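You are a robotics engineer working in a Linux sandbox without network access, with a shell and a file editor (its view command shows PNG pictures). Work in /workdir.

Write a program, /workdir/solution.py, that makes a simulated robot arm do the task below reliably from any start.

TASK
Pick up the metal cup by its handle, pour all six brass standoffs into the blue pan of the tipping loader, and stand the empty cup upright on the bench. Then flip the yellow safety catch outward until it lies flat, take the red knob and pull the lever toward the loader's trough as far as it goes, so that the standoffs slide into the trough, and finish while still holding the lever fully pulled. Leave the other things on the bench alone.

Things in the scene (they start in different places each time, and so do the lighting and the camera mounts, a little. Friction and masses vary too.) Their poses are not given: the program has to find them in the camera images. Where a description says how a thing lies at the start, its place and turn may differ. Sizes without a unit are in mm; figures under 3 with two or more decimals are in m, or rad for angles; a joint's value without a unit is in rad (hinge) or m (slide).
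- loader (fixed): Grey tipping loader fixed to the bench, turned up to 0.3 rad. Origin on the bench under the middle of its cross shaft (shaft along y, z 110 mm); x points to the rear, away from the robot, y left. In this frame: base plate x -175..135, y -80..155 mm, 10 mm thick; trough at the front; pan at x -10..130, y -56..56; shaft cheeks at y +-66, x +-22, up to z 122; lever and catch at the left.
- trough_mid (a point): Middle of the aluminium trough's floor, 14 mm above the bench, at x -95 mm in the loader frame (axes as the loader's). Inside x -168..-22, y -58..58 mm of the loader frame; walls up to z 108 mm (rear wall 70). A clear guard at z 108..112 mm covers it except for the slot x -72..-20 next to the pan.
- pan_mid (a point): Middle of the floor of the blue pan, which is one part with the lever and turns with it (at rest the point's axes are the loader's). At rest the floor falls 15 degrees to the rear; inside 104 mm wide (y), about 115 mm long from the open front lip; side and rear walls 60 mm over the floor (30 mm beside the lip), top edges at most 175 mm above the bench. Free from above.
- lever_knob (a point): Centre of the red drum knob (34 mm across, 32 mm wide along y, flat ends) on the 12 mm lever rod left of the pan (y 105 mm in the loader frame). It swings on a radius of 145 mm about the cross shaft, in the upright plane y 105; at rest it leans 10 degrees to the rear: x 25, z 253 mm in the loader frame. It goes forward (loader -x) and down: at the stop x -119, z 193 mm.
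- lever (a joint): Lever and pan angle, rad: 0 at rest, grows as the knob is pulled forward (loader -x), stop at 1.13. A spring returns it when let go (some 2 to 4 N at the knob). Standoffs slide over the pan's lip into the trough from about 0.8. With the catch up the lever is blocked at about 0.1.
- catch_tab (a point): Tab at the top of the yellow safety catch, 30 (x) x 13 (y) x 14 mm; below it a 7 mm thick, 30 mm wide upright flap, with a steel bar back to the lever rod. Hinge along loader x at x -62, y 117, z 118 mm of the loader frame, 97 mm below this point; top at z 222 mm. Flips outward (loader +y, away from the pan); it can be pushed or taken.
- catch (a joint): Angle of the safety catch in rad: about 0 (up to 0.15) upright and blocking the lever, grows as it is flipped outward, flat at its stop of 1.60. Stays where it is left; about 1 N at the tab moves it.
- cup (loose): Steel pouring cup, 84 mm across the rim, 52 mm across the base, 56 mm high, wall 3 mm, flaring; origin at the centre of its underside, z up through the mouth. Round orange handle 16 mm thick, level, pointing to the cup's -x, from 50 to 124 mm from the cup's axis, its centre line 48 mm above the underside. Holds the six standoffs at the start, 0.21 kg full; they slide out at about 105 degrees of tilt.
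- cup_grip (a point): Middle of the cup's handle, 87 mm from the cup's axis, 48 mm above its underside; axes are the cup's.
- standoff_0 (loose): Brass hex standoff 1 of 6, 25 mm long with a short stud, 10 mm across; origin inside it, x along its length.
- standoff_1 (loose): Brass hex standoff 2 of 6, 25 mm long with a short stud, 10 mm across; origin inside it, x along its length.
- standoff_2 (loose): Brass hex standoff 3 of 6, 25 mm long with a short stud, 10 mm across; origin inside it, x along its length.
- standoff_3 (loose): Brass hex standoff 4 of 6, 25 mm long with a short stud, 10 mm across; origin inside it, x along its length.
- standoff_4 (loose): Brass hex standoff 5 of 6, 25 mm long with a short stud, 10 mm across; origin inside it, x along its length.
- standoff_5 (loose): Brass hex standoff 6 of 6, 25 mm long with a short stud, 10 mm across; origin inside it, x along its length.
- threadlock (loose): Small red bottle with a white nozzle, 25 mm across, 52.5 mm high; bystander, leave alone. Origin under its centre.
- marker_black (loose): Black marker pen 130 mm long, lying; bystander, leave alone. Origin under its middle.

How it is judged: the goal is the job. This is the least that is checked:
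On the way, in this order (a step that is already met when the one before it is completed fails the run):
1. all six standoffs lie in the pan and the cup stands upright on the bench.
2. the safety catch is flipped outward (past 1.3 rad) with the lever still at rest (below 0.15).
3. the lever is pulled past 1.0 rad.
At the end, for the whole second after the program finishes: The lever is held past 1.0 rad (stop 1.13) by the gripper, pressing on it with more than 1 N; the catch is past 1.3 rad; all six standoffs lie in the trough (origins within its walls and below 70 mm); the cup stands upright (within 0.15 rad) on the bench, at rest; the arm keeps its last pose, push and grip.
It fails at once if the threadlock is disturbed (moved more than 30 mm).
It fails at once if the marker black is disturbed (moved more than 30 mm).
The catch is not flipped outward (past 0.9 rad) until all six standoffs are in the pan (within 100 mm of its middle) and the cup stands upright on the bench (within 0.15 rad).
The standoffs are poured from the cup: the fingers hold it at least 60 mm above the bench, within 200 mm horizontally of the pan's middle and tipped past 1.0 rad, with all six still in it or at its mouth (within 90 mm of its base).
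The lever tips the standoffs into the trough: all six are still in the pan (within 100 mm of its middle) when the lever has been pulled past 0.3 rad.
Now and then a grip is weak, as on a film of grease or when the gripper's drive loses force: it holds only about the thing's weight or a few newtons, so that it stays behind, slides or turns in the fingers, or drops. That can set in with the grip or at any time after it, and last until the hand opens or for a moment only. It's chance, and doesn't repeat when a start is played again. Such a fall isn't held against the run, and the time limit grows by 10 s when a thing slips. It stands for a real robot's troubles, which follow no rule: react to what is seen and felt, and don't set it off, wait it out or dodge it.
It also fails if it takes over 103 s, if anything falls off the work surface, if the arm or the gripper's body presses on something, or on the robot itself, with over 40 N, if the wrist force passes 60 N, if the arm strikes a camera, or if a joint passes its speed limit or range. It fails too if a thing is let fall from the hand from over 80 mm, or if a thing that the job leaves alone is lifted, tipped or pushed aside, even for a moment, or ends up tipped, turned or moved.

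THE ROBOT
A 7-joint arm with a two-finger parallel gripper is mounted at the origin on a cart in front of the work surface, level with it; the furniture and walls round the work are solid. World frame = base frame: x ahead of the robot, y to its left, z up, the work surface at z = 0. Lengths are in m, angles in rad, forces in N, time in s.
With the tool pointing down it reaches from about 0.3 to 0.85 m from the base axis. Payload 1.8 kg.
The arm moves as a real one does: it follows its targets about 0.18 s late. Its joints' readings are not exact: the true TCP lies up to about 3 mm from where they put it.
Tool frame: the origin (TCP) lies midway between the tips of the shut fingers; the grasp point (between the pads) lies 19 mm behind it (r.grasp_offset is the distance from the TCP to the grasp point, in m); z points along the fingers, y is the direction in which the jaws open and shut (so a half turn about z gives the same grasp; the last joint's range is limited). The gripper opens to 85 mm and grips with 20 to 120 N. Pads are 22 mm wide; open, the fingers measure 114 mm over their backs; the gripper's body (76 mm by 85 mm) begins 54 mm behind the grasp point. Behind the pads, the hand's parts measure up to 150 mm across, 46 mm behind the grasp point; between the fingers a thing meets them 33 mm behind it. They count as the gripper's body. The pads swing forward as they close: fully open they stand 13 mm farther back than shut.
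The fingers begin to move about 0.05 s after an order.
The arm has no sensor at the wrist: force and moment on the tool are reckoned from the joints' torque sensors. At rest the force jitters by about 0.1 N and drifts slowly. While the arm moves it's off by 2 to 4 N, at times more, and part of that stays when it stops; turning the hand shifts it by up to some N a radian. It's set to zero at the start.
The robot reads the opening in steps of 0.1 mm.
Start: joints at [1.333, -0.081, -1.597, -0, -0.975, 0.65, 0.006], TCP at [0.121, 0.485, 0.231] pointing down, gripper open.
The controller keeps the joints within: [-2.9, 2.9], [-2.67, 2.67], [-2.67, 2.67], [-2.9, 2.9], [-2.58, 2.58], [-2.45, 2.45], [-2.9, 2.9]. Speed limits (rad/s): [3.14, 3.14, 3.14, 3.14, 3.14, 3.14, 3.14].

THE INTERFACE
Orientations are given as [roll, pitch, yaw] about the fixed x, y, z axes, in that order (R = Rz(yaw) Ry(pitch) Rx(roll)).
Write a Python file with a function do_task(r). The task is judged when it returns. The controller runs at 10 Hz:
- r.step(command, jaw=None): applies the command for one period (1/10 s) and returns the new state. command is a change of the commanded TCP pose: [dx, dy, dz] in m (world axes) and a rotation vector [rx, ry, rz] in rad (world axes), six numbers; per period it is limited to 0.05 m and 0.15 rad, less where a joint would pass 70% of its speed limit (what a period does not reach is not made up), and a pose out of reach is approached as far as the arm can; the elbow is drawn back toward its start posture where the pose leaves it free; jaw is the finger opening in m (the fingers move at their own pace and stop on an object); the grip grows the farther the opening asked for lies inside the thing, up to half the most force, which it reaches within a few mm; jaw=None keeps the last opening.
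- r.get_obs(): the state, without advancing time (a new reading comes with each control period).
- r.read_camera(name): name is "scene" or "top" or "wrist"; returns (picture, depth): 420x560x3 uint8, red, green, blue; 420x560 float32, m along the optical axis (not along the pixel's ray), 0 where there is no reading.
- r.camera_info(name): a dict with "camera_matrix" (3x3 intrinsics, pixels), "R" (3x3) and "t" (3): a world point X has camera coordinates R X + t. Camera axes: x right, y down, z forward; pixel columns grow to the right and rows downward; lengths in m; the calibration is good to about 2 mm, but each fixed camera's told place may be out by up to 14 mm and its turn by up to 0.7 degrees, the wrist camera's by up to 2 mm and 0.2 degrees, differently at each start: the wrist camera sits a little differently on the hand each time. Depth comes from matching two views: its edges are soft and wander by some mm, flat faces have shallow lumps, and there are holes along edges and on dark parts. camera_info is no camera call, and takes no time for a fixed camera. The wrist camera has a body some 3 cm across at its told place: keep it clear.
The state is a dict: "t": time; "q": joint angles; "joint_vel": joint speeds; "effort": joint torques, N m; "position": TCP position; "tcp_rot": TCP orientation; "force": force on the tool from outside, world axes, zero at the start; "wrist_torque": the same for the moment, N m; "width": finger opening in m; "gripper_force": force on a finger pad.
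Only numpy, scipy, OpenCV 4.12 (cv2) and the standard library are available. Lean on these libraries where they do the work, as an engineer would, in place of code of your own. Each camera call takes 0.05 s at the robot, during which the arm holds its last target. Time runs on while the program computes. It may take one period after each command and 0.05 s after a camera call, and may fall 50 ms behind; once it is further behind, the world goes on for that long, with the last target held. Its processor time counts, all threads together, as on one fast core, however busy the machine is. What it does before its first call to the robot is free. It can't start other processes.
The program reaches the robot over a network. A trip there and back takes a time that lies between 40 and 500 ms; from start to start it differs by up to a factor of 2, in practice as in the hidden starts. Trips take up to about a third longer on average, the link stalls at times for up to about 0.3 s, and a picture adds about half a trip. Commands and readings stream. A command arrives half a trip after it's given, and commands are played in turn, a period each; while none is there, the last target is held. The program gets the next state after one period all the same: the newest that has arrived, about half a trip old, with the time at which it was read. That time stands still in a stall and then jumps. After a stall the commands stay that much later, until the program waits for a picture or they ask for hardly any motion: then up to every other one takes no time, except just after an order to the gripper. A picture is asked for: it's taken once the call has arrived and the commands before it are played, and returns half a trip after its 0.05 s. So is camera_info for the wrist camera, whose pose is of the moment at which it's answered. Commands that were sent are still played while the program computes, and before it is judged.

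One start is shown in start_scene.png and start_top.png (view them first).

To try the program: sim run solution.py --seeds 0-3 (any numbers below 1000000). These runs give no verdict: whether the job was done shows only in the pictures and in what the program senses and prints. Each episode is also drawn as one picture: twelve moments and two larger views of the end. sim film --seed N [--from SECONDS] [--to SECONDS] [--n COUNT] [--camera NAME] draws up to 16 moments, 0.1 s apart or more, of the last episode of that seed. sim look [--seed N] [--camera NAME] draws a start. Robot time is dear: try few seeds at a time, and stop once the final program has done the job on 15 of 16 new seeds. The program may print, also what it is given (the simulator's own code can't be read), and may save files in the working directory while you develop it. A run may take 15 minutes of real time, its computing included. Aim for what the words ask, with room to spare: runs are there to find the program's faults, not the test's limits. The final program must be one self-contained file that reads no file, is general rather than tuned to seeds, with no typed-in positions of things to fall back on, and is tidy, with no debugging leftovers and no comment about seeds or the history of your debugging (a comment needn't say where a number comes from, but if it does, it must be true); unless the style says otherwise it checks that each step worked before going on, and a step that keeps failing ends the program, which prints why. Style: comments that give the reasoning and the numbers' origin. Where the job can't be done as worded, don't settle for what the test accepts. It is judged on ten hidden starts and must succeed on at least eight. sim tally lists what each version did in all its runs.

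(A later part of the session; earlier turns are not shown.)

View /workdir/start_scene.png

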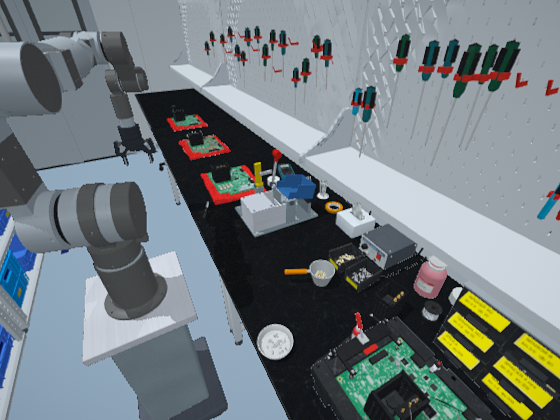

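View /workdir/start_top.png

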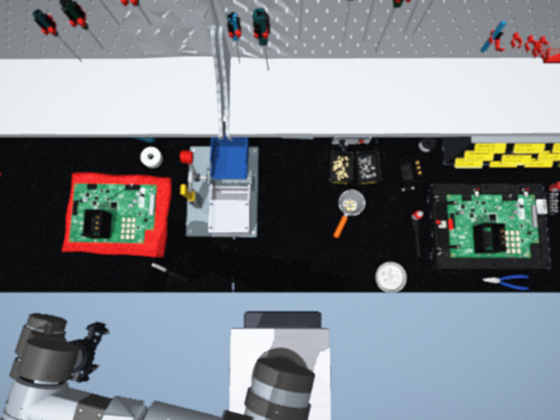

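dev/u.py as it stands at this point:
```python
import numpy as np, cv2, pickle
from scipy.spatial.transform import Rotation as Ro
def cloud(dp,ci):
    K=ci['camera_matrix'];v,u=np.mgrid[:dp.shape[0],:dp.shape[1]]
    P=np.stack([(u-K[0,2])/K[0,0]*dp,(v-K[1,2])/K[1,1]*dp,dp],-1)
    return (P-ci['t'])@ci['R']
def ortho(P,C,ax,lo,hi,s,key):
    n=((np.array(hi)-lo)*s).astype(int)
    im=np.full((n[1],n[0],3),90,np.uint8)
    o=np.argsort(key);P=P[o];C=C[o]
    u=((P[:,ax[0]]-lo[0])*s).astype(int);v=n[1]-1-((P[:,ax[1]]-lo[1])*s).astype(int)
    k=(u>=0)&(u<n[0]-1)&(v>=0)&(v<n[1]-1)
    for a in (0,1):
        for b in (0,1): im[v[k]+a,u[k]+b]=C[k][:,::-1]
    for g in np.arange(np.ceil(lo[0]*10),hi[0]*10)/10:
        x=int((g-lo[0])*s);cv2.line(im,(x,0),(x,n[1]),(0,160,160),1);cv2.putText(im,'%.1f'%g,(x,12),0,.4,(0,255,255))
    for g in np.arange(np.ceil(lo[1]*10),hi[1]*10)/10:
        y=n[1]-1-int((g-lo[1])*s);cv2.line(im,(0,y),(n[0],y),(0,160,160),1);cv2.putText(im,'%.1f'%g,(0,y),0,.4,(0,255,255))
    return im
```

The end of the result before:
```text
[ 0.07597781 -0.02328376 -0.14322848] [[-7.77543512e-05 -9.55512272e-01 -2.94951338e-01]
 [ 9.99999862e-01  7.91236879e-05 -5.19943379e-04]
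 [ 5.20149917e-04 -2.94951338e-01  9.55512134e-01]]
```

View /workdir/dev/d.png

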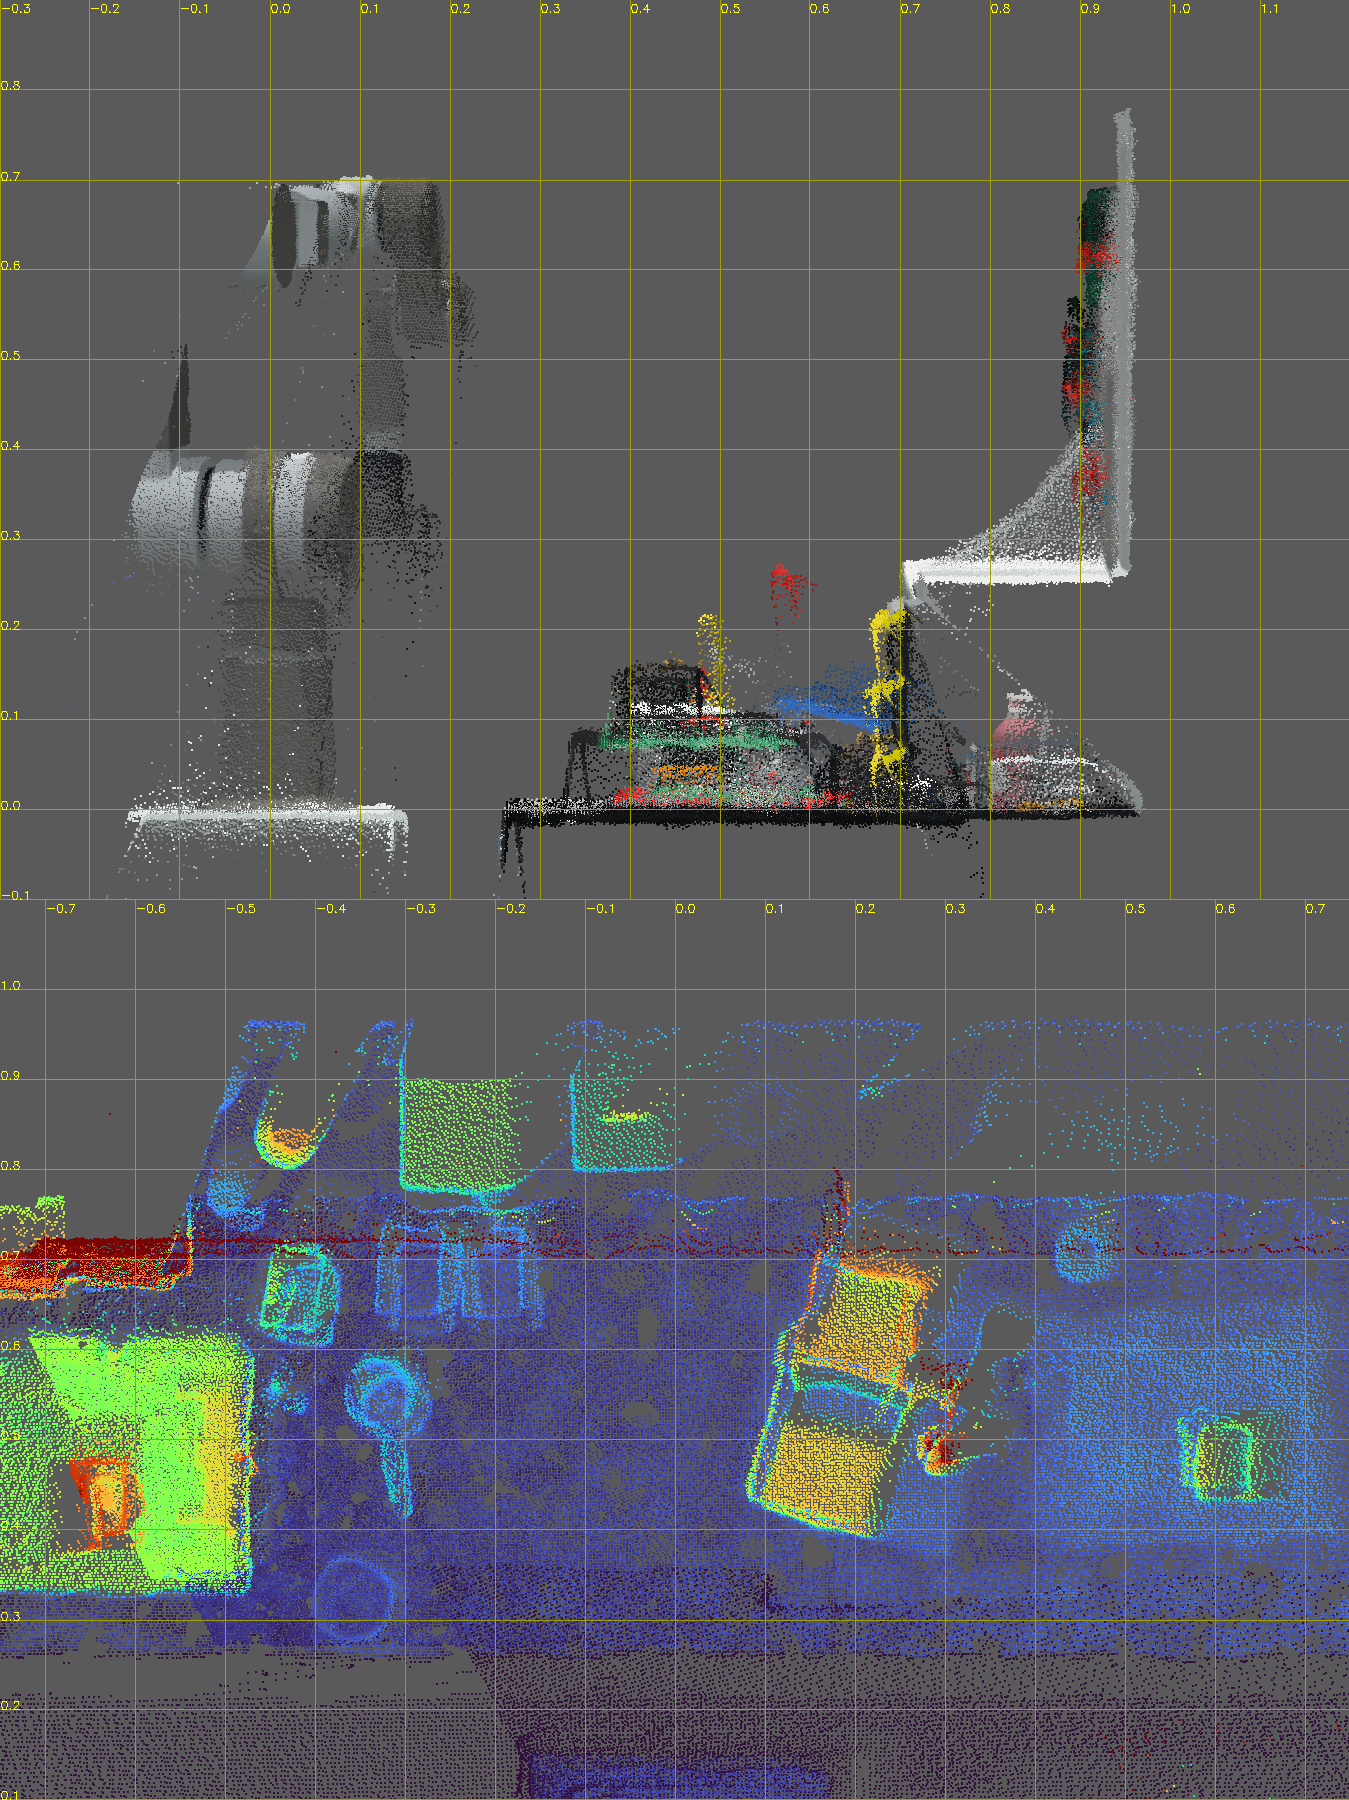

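```bash
cd /workdir; cat > dev/probe2.py <<'E'
import numpy as np, pickle, time, os
from scipy.spatial.transform import Rotation as Ro
def do_task(r):
    log=[];pics=[]
    for i in range(5): o=r.step(np.zeros(6))
    S={'p':np.array([0.121,0.485,0.231]),'R':Ro.from_euler('xyz',[np.pi,0,1.327])}
    def step(d,jaw=None):
        o=r.step(d,jaw); log.append((o,S['p'].copy(),S['R'].as_rotvec()))
    def go(p,R,T,jaw=None):
        p0,R0=S['p'],S['R'];rv=(R*R0.inv()).as_rotvec();n=int(T*10)
        for i in range(1,n+1):
            s=i/n;s=s*s*(3-2*s)
            pn=p0+s*(np.array(p)-p0);Rn=Ro.from_rotvec(s*rv)*R0
            d=np.r_[pn-S['p'],(Rn*S['R'].inv()).as_rotvec()];S['p'],S['R']=pn,Rn
            step(d,jaw)
        for i in range(7): step(np.zeros(6))
    def pic(names=('wrist',)):
        for n in names: pics.append((n,r.read_camera(n),r.camera_info(n),r.get_obs()))
    def D(yaw=0,pitch=0,roll=0): return Ro.from_euler('z',yaw)*Ro.from_euler('x',roll)*Ro.from_euler('y',-pitch)*Ro.from_euler('x',np.pi)
    pic(('top','scene'))
    go([.25,.42,.38],D(1.0,.1),1.5)
    go([.45,.15,.36],D(0,.3),2.5);pic(('wrist','scene'))
    go([.45,.1,.33],D(0,.7),1.5);pic(('wrist','scene'))
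    go([.45,-.05,.30],D(.5,1.0),1.5);pic(('wrist','scene'))
    go([.45,-.25,.22],D(0,.3),2.5,.04);pic(('wrist','scene'))
    go([.45,-.25,.25],D(0,.5,-.8),2,.016);pic(('wrist','scene','top'))
    go([.52,-.05,.35],D(0,.5,0),2);pic(('wrist','scene'))
    go([.52,-.05,.35],D(0,.5,1.1),2,0);pic(('wrist','scene','top'))
    go([.52,-.05,.35],D(.6,.2,.5),2,0);pic(('wrist','scene'))
    pickle.dump((log,pics),open('/workdir/dev/p2.pkl','wb'))
E
sim run dev/probe2.py --seeds 2 --film; ls pics
```

```text
seed 2: ran (30.86 s, 0.05 s of it while the program computed)
  peaks (forces smoothed over 0.04 s; joint_speed as a share of its limit): {'wrist_N': 1.24, 'joint_speed': 0.69}
seed 2 drawn, picture: /workdir/pics/film_4_2.png
1 run
film_4_2.png
look_1.png
look_2.png
look_3.png
look_4.png
look_5.png
look_6.png
look_7.png
look_8.png
```

```bash
cd /workdir/dev; python3 -c "
from u import *
log,pics=pickle.load(open('p2.pkl','rb'))
np.set_printoptions(precision=4,suppress=True,linewidth=200)
for o,p,rv in log[::3]:
    print('%.2f'%o['t'],o['q'].round(2),((o['position']-p)*1000).round(1),(Ro.from_euler('xyz',o['tcp_rot'])*Ro.from_rotvec(rv).inv()).as_rotvec().round(3),o['force'].round(1),o['wrist_torque'].round(2),o['width'])
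w=[p[1][0] for p in pics if p[0]=='wrist'];s=[p[1][0] for p in pics if p[0]=='scene'][1:]
cv2.imwrite('d.png',np.vstack([np.hstack([w[i],s[i],w[i+1],s[i+1]]) for i in range(0,8,2)])[...,::-1])
"
```

View /workdir/dev/d.png

View /workdir/pics/film_4_2.png

```text
1.02 [ 1.33 -0.08 -1.61  0.   -0.98  0.65  0.01] [ -4.1  -5.2 -11.1] [-0.02   0.007  0.004] [ 0.2 -0.6  0.2] [ 0.   -0.02 -0.03] 0.085377
1.32 [ 1.33 -0.08 -1.6   0.   -0.98  0.65  0.01] [-21.3   6.9 -28.7] [-0.024  0.011  0.049] [-1.7 -0.1 -2.5] [ 0.1   0.1  -0.07] 0.085377
1.62 [ 1.28 -0.12 -1.58 -0.   -1.    0.67  0.02] [-33.1  16.5 -37.6] [-0.024  0.011  0.082] [-1.8  0.8 -2.7] [0.01 0.12 0.02] 0.085377
1.92 [ 1.2  -0.17 -1.54 -0.01 -1.02  0.7   0.03] [-35.4  18.4 -40.2] [-0.025  0.011  0.089] [-0.9  0.8 -1.2] [-0.05  0.08  0.04] 0.085377
2.23 [ 1.12 -0.19 -1.48 -0.01 -1.04  0.74  0.04] [-25.1  13.2 -28.5] [-0.018  0.007  0.064] [-1.9  1.3 -1.8] [-0.05  0.05 -0.  ] 0.085377
2.53 [ 1.06 -0.2  -1.43 -0.01 -1.04  0.77  0.04] [-6.4  3.6 -7.2] [-0.005  0.001  0.017] [-1.   0.3 -2.3] [ 0.01  0.13 -0.02] 0.085377
2.83 [ 1.05 -0.2  -1.42 -0.01 -1.04  0.78  0.04] [-0.4  0.  -0.7] [-0.002 -0.001  0.001] [-1.2  0.  -1.3] [-0.02  0.07 -0.05] 0.085377
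3.13 [ 1.05 -0.2  -1.42 -0.01 -1.04  0.78  0.04] [-0.  -0.2  0.1] [-0.001 -0.001 -0.   ] [-0.9 -0.6 -2.1] [ 0.04  0.13 -0.07] 0.085377
3.42 [ 1.04 -0.2  -1.42 -0.01 -1.04  0.78  0.05] [-7.8 10.3  1.5] [-0.004  0.007  0.037] [ 0.1 -1.1 -1.7] [ 0.05  0.15 -0.05] 0.085377
3.73 [ 1.02 -0.23 -1.44 -0.01 -1.05  0.77  0.07] [-20.8  27.5   4.1] [-0.007  0.019  0.098] [-1.4  0.4 -0.1] [-0.11  0.02 -0.04] 0.085377
4.03 [ 0.96 -0.28 -1.49 -0.03 -1.06  0.74  0.11] [-27.9  37.6   3.7] [-0.013  0.025  0.137] [ 0.  -0.  -0.6] [-0.06  0.13  0.01] 0.085377
4.33 [ 0.88 -0.34 -1.55 -0.05 -1.08  0.71  0.17] [-32.3  43.9   3.9] [-0.016  0.03   0.161] [-0.2  0.3 -0.1] [-0.1   0.12  0.01] 0.085377
4.63 [ 0.78 -0.4  -1.6  -0.08 -1.09  0.67  0.24] [-33.3  45.    4.2] [-0.016  0.03   0.165] [-1.1  0.4  0.4] [-0.11  0.12 -0.06] 0.085377
4.93 [ 0.67 -0.43 -1.64 -0.1  -1.09  0.64  0.3 ] [-30.9  40.5   3.7] [-0.015  0.029  0.15 ] [-2.7  0.5 -0.4] [-0.09  0.08 -0.19] 0.085377
5.23 [ 0.57 -0.45 -1.66 -0.11 -1.09  0.61  0.35] [-25.9  29.9   2. ] [-0.014  0.027  0.114] [-2.5  0.3 -0.2] [-0.07  0.12 -0.2 ] 0.085377
5.53 [ 0.49 -0.45 -1.67 -0.12 -1.07  0.59  0.4 ] [-13.6  16.5   2.8] [-0.005  0.01   0.062] [-2.3 -0.1 -0.5] [-0.02  0.14 -0.19] 0.085377
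5.83 [ 0.45 -0.44 -1.67 -0.13 -1.06  0.58  0.42] [-2.6  2.6  0.9] [-0.001  0.001  0.01 ] [-2.6 -0.8  1.1] [-0.12  0.17 -0.19] 0.085377
6.12 [ 0.45 -0.44 -1.67 -0.13 -1.06  0.58  0.42] [-0.6  0.5  0.4] [0.    0.    0.001] [-2.4  0.9  0.1] [-0.08  0.14 -0.2 ] 0.085377
6.92 [ 0.45 -0.44 -1.67 -0.13 -1.06  0.58  0.42] [-0.3  0.8  0.8] [0.    0.005 0.   ] [-1.9  0.1 -0.3] [ 0.01  0.17 -0.14] 0.085377
7.23 [ 0.45 -0.45 -1.69 -0.13 -1.06  0.57  0.43] [0.2 6.4 1.5] [-0.002  0.063 -0.003] [-2.7 -0.5  0.1] [-0.04  0.17 -0.18] 0.085377
7.53 [ 0.46 -0.53 -1.77 -0.17 -1.06  0.5   0.44] [ 0.6 12.   8.3] [ 0.001  0.101 -0.003] [-0.7 -0.1  1.5] [-0.12  0.29 -0.06] 0.085377
7.83 [ 0.49 -0.66 -1.9  -0.22 -1.06  0.41  0.47] [ 1.4 13.9 10.4] [ 0.003  0.106 -0.002] [-0.7 -0.1  1.3] [-0.1   0.38 -0.06] 0.085377
8.13 [ 0.53 -0.81 -2.04 -0.3  -1.07  0.31  0.51] [0.7 9.9 8.2] [ 0.003  0.075 -0.002] [-1.6  0.4  0.3] [-0.06  0.44 -0.13] 0.085377
8.43 [ 0.56 -0.91 -2.14 -0.35 -1.08  0.24  0.54] [0.2 2.7 3.5] [ 0.003  0.018 -0.001] [ 0.2 -0.5 -0.2] [-0.02  0.52  0.03] 0.085377
8.72 [ 0.57 -0.93 -2.17 -0.37 -1.09  0.22  0.55] [-0.   0.5  0.8] [ 0.001  0.001 -0.   ] [-1.2 -0.6  0.1] [-0.02  0.5  -0.08] 0.085377
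9.03 [ 0.57 -0.93 -2.17 -0.37 -1.09  0.22  0.56] [-0.2  0.2  0.3] [ 0.  0. -0.] [-0.3 -0.7  0.2] [-0.03  0.51  0.  ] 0.085377
9.82 [ 0.57 -0.94 -2.17 -0.37 -1.09  0.21  0.55] [ 0.1 15.   4. ] [-0.01   0.026 -0.047] [-1.7 -0.6 -0.1] [-0.04  0.44 -0.16] 0.085377
10.13 [ 0.44 -1.   -2.21 -0.26 -1.11  0.15  0.37] [-0.9 38.9  7.1] [-0.022  0.076 -0.116] [-0.4 -0.1 -0.1] [-0.04  0.5  -0.04] 0.085377
10.42 [ 0.02 -1.11 -2.27  0.11 -1.15  0.08 -0.13] [-5.9 51.8  3.1] [-0.031  0.127 -0.165] [-0.4 -0.1 -0.4] [-0.09  0.55 -0.  ] 0.085377
10.73 [-0.59 -1.17 -2.37  0.62 -1.16  0.22 -0.8 ] [-7.2 49.4 -3.1] [-0.033  0.141 -0.168] [-1.3  0.1 -1.2] [-0.07  0.49 -0.09] 0.085377
11.02 [-0.94 -1.1  -2.42  0.87 -1.15  0.4  -1.22] [-5.3 30.  -3.5] [-0.028  0.093 -0.105] [-1.2 -0.3  0.1] [-0.3   0.54 -0.13] 0.085377
11.32 [-1.06 -1.   -2.42  0.95 -1.14  0.48 -1.41] [-5.1 11.3 -8.8] [-0.012  0.05  -0.044] [-1.1 -1.8 -0. ] [-0.36  0.58 -0.09] 0.085377
11.63 [-1.07 -0.97 -2.41  0.96 -1.15  0.48 -1.44] [-3.9 10.4 -4.2] [-0.009  0.038 -0.031] [-0.9 -0.4 -2.3] [-0.12  0.57 -0.09] 0.085377
12.47 [-1.08 -0.95 -2.4   0.97 -1.18  0.45 -1.45] [-3.3 13.3 -1.7] [-0.005  0.023 -0.023] [ 0.  -1.3 -1.5] [-0.18  0.6  -0.01] 0.08090699999999999
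12.77 [-1.08 -0.94 -2.38  0.95 -1.18  0.44 -1.43] [-3.1 24.4  3.9] [ 0.007 -0.02   0.003] [-1.   0.3 -0.4] [-0.3   0.58 -0.07] 0.040229999999999995
13.08 [-1.03 -0.89 -2.33  0.88 -1.17  0.4  -1.37] [-3.8 35.7  6.7] [ 0.016 -0.049  0.029] [-1.1 -0.1  0.5] [-0.34  0.54 -0.11] 0.039931999999999995
13.38 [-0.95 -0.81 -2.25  0.76 -1.13  0.37 -1.25] [-4.1 42.6  8.7] [ 0.022 -0.069  0.045] [-2.1 -0.6 -0.3] [-0.21  0.48 -0.17] 0.039931999999999995
13.68 [-0.86 -0.72 -2.16  0.62 -1.09  0.35 -1.11] [-4.3 46.3  9.5] [ 0.026 -0.079  0.053] [-0.4  0.3  0.2] [-0.21  0.47 -0.02] 0.039931999999999995
13.98 [-0.76 -0.6  -2.07  0.46 -1.04  0.34 -0.94] [-4.1 43.5  8. ] [ 0.024 -0.07   0.046] [-1.1  1.4 -0.7] [-0.11  0.37 -0.1 ] 0.039931999999999995
14.28 [-0.68 -0.48 -1.98  0.32 -1.    0.36 -0.79] [-3.1 38.3  6. ] [ 0.018 -0.056  0.034] [-1.9 -0.1 -0.9] [-0.    0.26 -0.15] 0.039931999999999995
14.57 [-0.63 -0.38 -1.9   0.21 -0.98  0.39 -0.67] [-2.8 28.6  1.5] [ 0.008 -0.023  0.011] [-1.3  1.6  0.5] [-0.14  0.22 -0.12] 0.039931999999999995
14.88 [-0.61 -0.32 -1.86  0.15 -0.96  0.41 -0.6 ] [-3.  14.4 -2.4] [-0.007  0.021 -0.02 ] [-0.9  0.6  0.2] [-0.08  0.19 -0.1 ] 0.039931999999999995
15.18 [-0.6  -0.31 -1.85  0.14 -0.95  0.42 -0.58] [-3.3 10.2 -3. ] [-0.012  0.034 -0.03 ] [-2.8  0.7  0.1] [-0.05  0.12 -0.2 ] 0.039931999999999995
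15.47 [-0.6  -0.31 -1.85  0.13 -0.95  0.42 -0.58] [-3.4  9.8 -3.1] [-0.012  0.035 -0.031] [-1.4  1.2  0.8] [-0.12  0.2  -0.12] 0.039931999999999995
16.29 [-0.6  -0.31 -1.85  0.13 -0.95  0.42 -0.58] [-3.5  9.6 -5. ] [ 0.033  0.048 -0.036] [-0.5  0.4  0.1] [-0.06  0.2  -0.05] 0.018029
16.60 [-0.55 -0.36 -1.89  0.08 -0.95  0.38 -0.55] [-3.3  9.5 -6.9] [ 0.097  0.058 -0.047] [-2.2 -0.9 -0.8] [ 0.09  0.11 -0.16] 0.015943
16.79 [-0.49 -0.41 -1.94  0.01 -0.95  0.34 -0.5 ] [ -3.7   9.9 -10.3] [ 0.19   0.076 -0.061] [-0.7 -2.4 -2.1] [ 0.34  0.16 -0.01] 0.015943
17.19 [-0.33 -0.54 -2.05 -0.19 -0.94  0.25 -0.34] [ -4.   10.  -10.3] [ 0.199  0.07  -0.067] [-0.7 -1.2 -2.2] [ 0.38  0.19 -0.  ] 0.015943
17.48 [-0.16 -0.64 -2.17 -0.41 -0.94  0.2  -0.16] [-3.1 10.2 -9.7] [ 0.197  0.059 -0.069] [-1.2 -2.8 -2.2] [0.62 0.19 0.01] 0.015943
17.79 [ 0.03 -0.72 -2.31 -0.66 -0.95  0.19  0.06] [-1.2 11.6 -7.1] [ 0.137  0.034 -0.058] [-2.7 -2.1 -1.3] [ 0.62  0.14 -0.05] 0.015943
18.08 [ 0.15 -0.76 -2.4  -0.83 -0.96  0.2   0.2 ] [ 0.8 13.3 -3.6] [ 0.049  0.005 -0.044] [-1.9 -1.2 -0.1] [ 0.57  0.21 -0.03] 0.015943
18.39 [ 0.19 -0.77 -2.44 -0.9  -0.97  0.21  0.25] [-1.5 11.4 -2.4] [ 0.001 -0.003 -0.044] [-0.8  0.2  0. ] [ 0.46  0.34 -0.04] 0.015943
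18.70 [ 0.19 -0.77 -2.44 -0.9  -0.98  0.21  0.26] [-3.6  9.5 -1.7] [-0.005 -0.002 -0.05 ] [-0.2 -0.1  0.3] [ 0.48  0.35 -0.01] 0.015943
19.89 [ 0.2  -0.76 -2.43 -0.9  -0.99  0.2   0.26] [-7.7 -2.4 -8.6] [-0.054  0.003 -0.049] [-1.  -0.5 -0.9] [ 0.48  0.29 -0.04] 0.015943
20.19 [ 0.19 -0.75 -2.37 -0.83 -1.    0.21  0.22] [-11.  -15.3 -16.2] [-0.114  0.004 -0.042] [-1.8 -2.5 -1.4] [0.67 0.22 0.01] 0.015943
20.49 [ 0.16 -0.72 -2.25 -0.68 -1.    0.23  0.15] [-15.2 -25.7 -21.5] [-0.154  0.012 -0.043] [-1.4 -1.5 -1.2] [ 0.55  0.25 -0.01] 0.015943
20.78 [ 0.11 -0.67 -2.1  -0.49 -1.    0.27  0.07] [-18.1 -31.1 -24.6] [-0.173  0.023 -0.042] [-1.9 -2.2 -2.3] [ 0.55  0.2  -0.03] 0.015943
21.09 [ 0.03 -0.6  -1.97 -0.29 -1.    0.32  0.01] [-18.3 -26.  -23.2] [-0.152  0.035 -0.039] [-0.8 -2.1 -1.4] [0.38 0.28 0.01] 0.015943
21.38 [-0.03 -0.55 -1.87 -0.12 -1.    0.37 -0.03] [-14.3 -14.7 -17.7] [-0.108  0.04  -0.034] [-1.2 -2.8 -1.7] [0.31 0.25 0.01] 0.015943
21.68 [-0.07 -0.52 -1.81 -0.01 -0.99  0.4  -0.05] [-7.4  3.9 -8.1] [-0.034  0.041 -0.031] [-2.1 -2.5 -0.8] [ 0.18  0.24 -0.07] 0.015943
21.98 [-0.09 -0.52 -1.8   0.02 -0.99  0.41 -0.06] [-4.1  9.4 -3.9] [-0.009  0.037 -0.032] [-1.7 -3.6 -1.6] [ 0.25  0.27 -0.02] 0.015943
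22.29 [-0.09 -0.52 -1.8   0.02 -0.98  0.41 -0.06] [-3.6  9.7 -3.3] [-0.006  0.036 -0.033] [-1.6 -2.  -1.1] [ 0.12  0.29 -0.05] 0.015943
23.06 [-0.09 -0.52 -1.8   0.03 -0.98  0.41 -0.06] [-3.4 10.1 -3.1] [-0.067  0.036 -0.03 ] [-2.5 -2.3 -0.7] [ 0.12  0.25 -0.1 ] 0.000149
23.37 [-0.18 -0.51 -1.79  0.13 -0.98  0.42 -0.13] [-2.7 10.  -2.9] [-0.164  0.039 -0.026] [-2.5 -0.1 -0.5] [-0.01  0.29 -0.16] 0.0
23.68 [-0.38 -0.47 -1.78  0.36 -0.99  0.47 -0.26] [-2.1  8.6 -3.7] [-0.222  0.045 -0.021] [-1.8  0.3  0.6] [-0.25  0.36 -0.16] 0.0
23.98 [-0.59 -0.39 -1.78  0.61 -1.01  0.55 -0.38] [-1.6  7.2 -4.7] [-0.242  0.05  -0.012] [-2.   0.3 -0.8] [-0.27  0.36 -0.17] 0.0
24.24 [-0.74 -0.3  -1.78  0.79 -1.04  0.63 -0.46] [ 0.4  4.8 -2.2] [-0.248  0.046 -0.005] [-2.4  0.6 -0.9] [-0.34  0.39 -0.21] 0.0
24.57 [-0.85 -0.17 -1.79  0.95 -1.06  0.7  -0.51] [ 1.   3.3 -3.5] [-0.155  0.045  0.001] [-1.5  0.1 -0.2] [-0.55  0.42 -0.1 ] 0.0
24.87 [-0.9  -0.1  -1.81  1.03 -1.08  0.74 -0.52] [-1.3  6.5 -4. ] [-0.049  0.046  0.01 ] [ 0.9 -2.7  0.2] [-0.8   0.33  0.14] 0.0
25.06 [-0.91 -0.08 -1.81  1.05 -1.09  0.75 -0.52] [-2.5  8.5 -3.4] [-0.016  0.045  0.014] [-0.7 -1.6 -2.6] [-0.56  0.33 -0.01] 0.0
25.46 [-0.91 -0.08 -1.81  1.05 -1.1   0.75 -0.52] [-3.7 10.1 -2.8] [-0.006  0.045  0.018] [-1.4 -1.7 -1.9] [-0.6   0.39 -0.04] 0.0
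26.37 [-0.91 -0.08 -1.81  1.05 -1.1   0.75 -0.52] [-3.6 10.1 -3.6] [ 0.033  0.045 -0.033] [-0.5 -2.3 -0.9] [-0.71  0.37  0.03] 0.0
26.80 [-0.89 -0.06 -1.77  1.03 -1.1   0.76 -0.54] [-3.9  9.5 -3.2] [ 0.098  0.041 -0.12 ] [-1.4 -1.1 -0.8] [-0.66  0.4  -0.06] 0.0
27.11 [-0.83 -0.01 -1.66  0.95 -1.1   0.8  -0.57] [-4.7 11.  -3.1] [ 0.137  0.04  -0.176] [-2.1 -1.3 -1.7] [-0.6   0.33 -0.12] 0.0
27.41 [-0.74  0.06 -1.51  0.84 -1.08  0.86 -0.61] [-4.9 11.2 -3.6] [ 0.145  0.038 -0.2  ] [-2.2 -4.  -0.5] [-0.73  0.22 -0.15] 0.0
27.69 [-0.63  0.12 -1.37  0.71 -1.07  0.92 -0.66] [-5.1 11.4 -4. ] [ 0.132  0.035 -0.195] [-1.7 -1.1 -2.3] [-0.42  0.12 -0.14] 0.0
28.01 [-0.52  0.16 -1.25  0.58 -1.06  0.98 -0.73] [-5.1 11.6 -4.1] [ 0.074  0.033 -0.132] [-1.1 -2.  -2.1] [-0.34  0.04 -0.14] 0.0
28.30 [-0.45  0.19 -1.19  0.49 -1.05  1.01 -0.77] [-4.5 11.4 -4. ] [ 0.001  0.032 -0.048] [-1.6 -2.4 -2.2] [-0.25  0.   -0.21] 0.0
28.59 [-0.42  0.19 -1.17  0.45 -1.04  1.03 -0.79] [-3.7 10.1 -3.3] [-0.034  0.029 -0.012] [-0.8 -1.8 -2. ] [-0.27 -0.02 -0.13] 0.0
28.90 [-0.42  0.19 -1.17  0.45 -1.04  1.03 -0.79] [-3.4  9.6 -3.4] [-0.038  0.029 -0.009] [-0.5 -1.3 -0.5] [-0.37 -0.07 -0.07] 0.0
```

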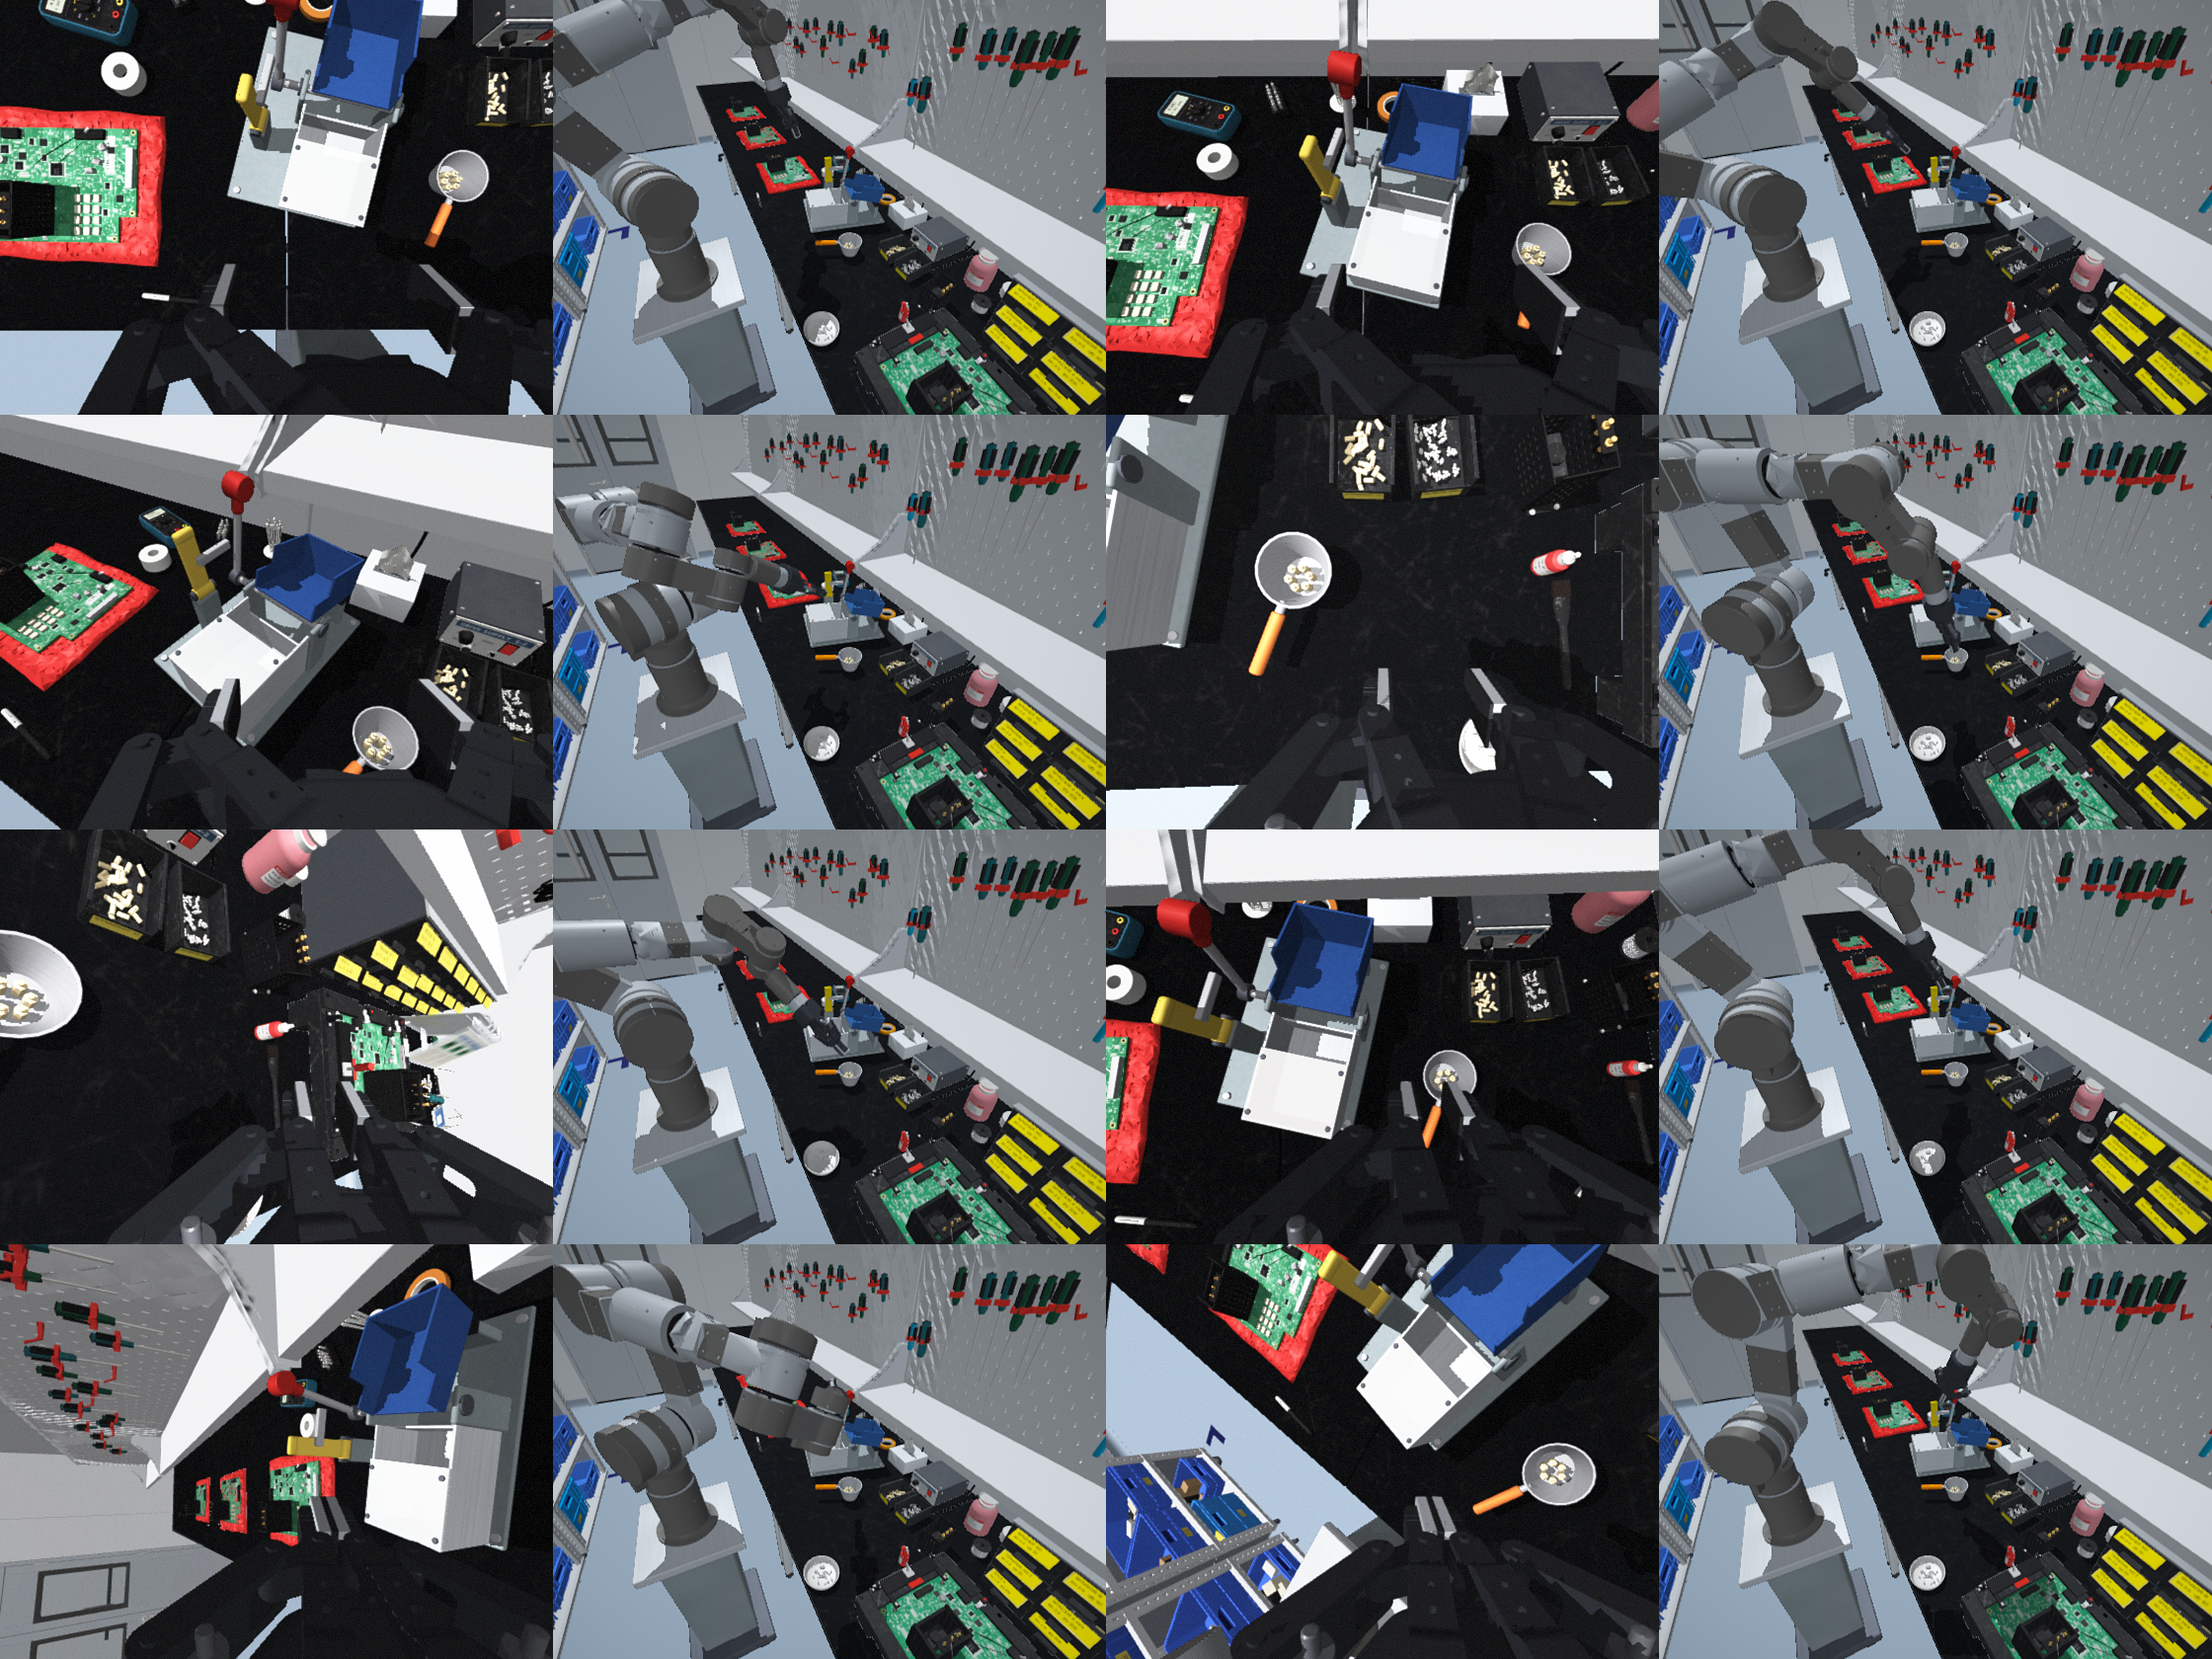

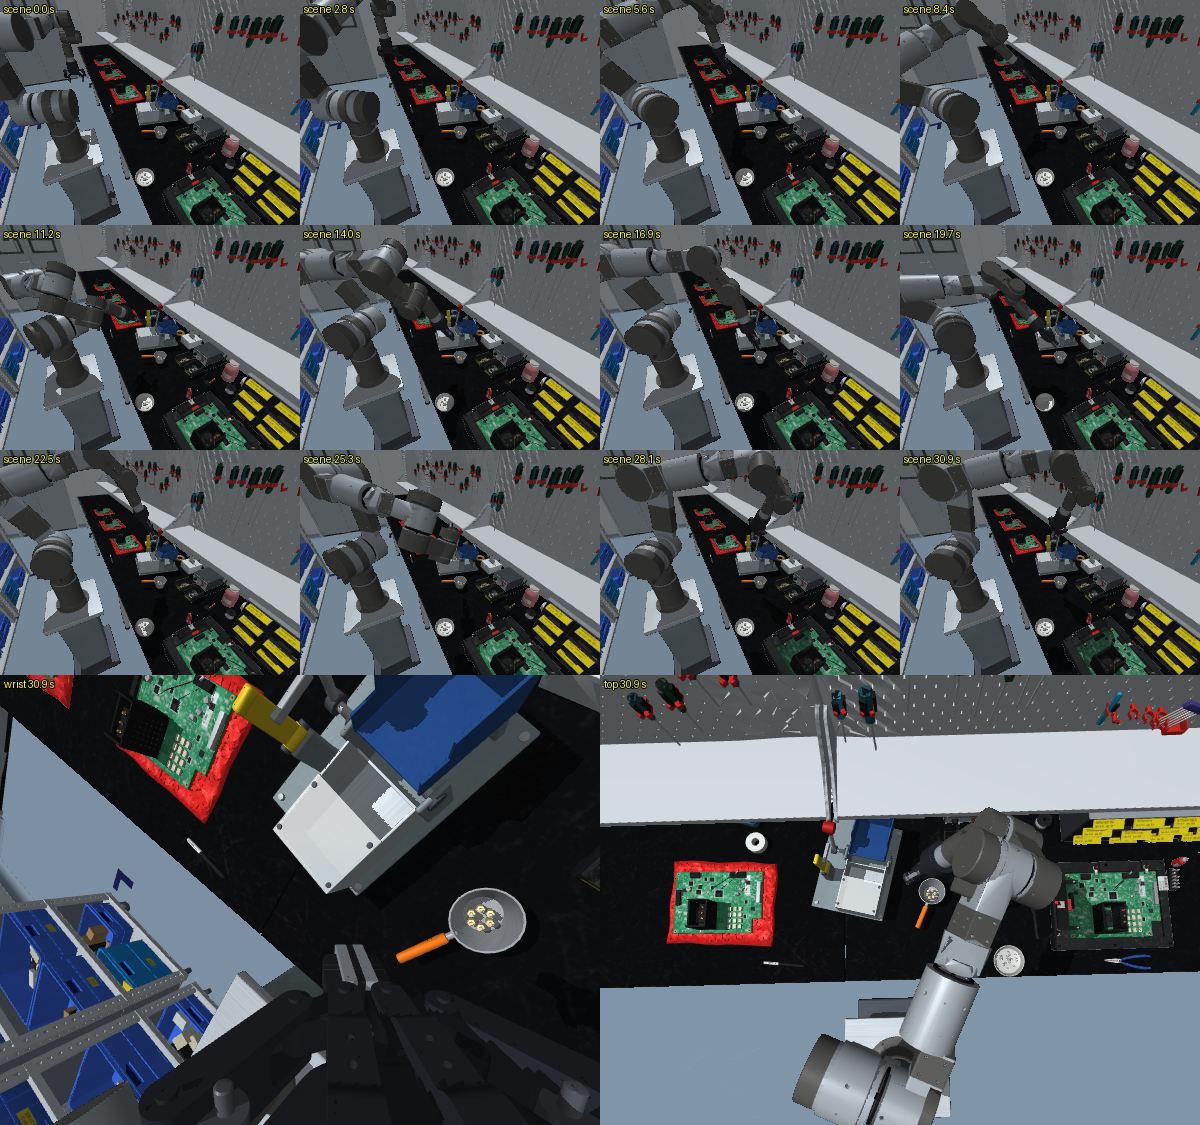

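```bash
cd /workdir/dev; cat > fitk.py <<'E'
from u import *
from scipy.optimize import least_squares
np.set_printoptions(precision=4,suppress=True,linewidth=200)
log,pics=pickle.load(open('p2.pkl','rb'))
Q=np.array([o['q'] for o,_,_ in log]);P=np.array([o['position'] for o,_,_ in log]);R=Ro.from_euler('xyz',[o['tcp_rot'] for o,_,_ in log])
import itertools
ax={'x':[1,0,0],'y':[0,1,0],'z':[0,0,1]}
best=[]
for s in itertools.product([1,-1],repeat=7):
  for names in ['zyyzyyz']:
    A=np.array([ax[n] for n in names])*np.array(s)[:,None]
    M=Ro.identity(len(Q[::10]))
    for j in range(7): M=M*Ro.from_rotvec(Q[::10,j,None]*A[j])
    E=M.inv()*R[::10]; best.append(((E*E.mean().inv()).magnitude().mean(),s,A,E.mean()))
best.sort(key=lambda b:b[0]);print([b[:2] for b in best[:3]],best[0][3].as_matrix())
A=best[0][2];E=best[0][3]
Ms=[Ro.identity(len(Q))]
for j in range(7): Ms.append(Ms[-1]*Ro.from_rotvec(Q[:,j,None]*A[j]))
X=np.concatenate([m.as_matrix() for m in Ms],2).reshape(-1,24)
c=np.linalg.lstsq(X,P.ravel(),rcond=1e-6)[0];print(c.reshape(8,3),abs(X@c-P.ravel()).max())
E
python3 fitk.py
```

```text
[(np.float64(4.920044821411597e-16), (1, 1, -1, 1, -1, 1, 1)), (np.float64(0.3486100862199509), (1, -1, 1, -1, -1, 1, -1)), (np.float64(0.4295818907193026), (1, 1, -1, 1, 1, -1, -1))] [[-1. -0.  0.]
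 [ 0. -1.  0.]
 [ 0.  0.  1.]]
[[ 0.      0.      0.1596]
 [-0.      0.0051  0.1596]
 [ 0.      0.0051  0.3226]
 [-0.      0.0051  0.2237]
 [-0.     -0.0061  0.2237]
 [ 0.     -0.0061  0.1313]
 [-0.     -0.0061  0.1648]
 [-0.      0.      0.1648]] 4.9960036108132044e-15
```

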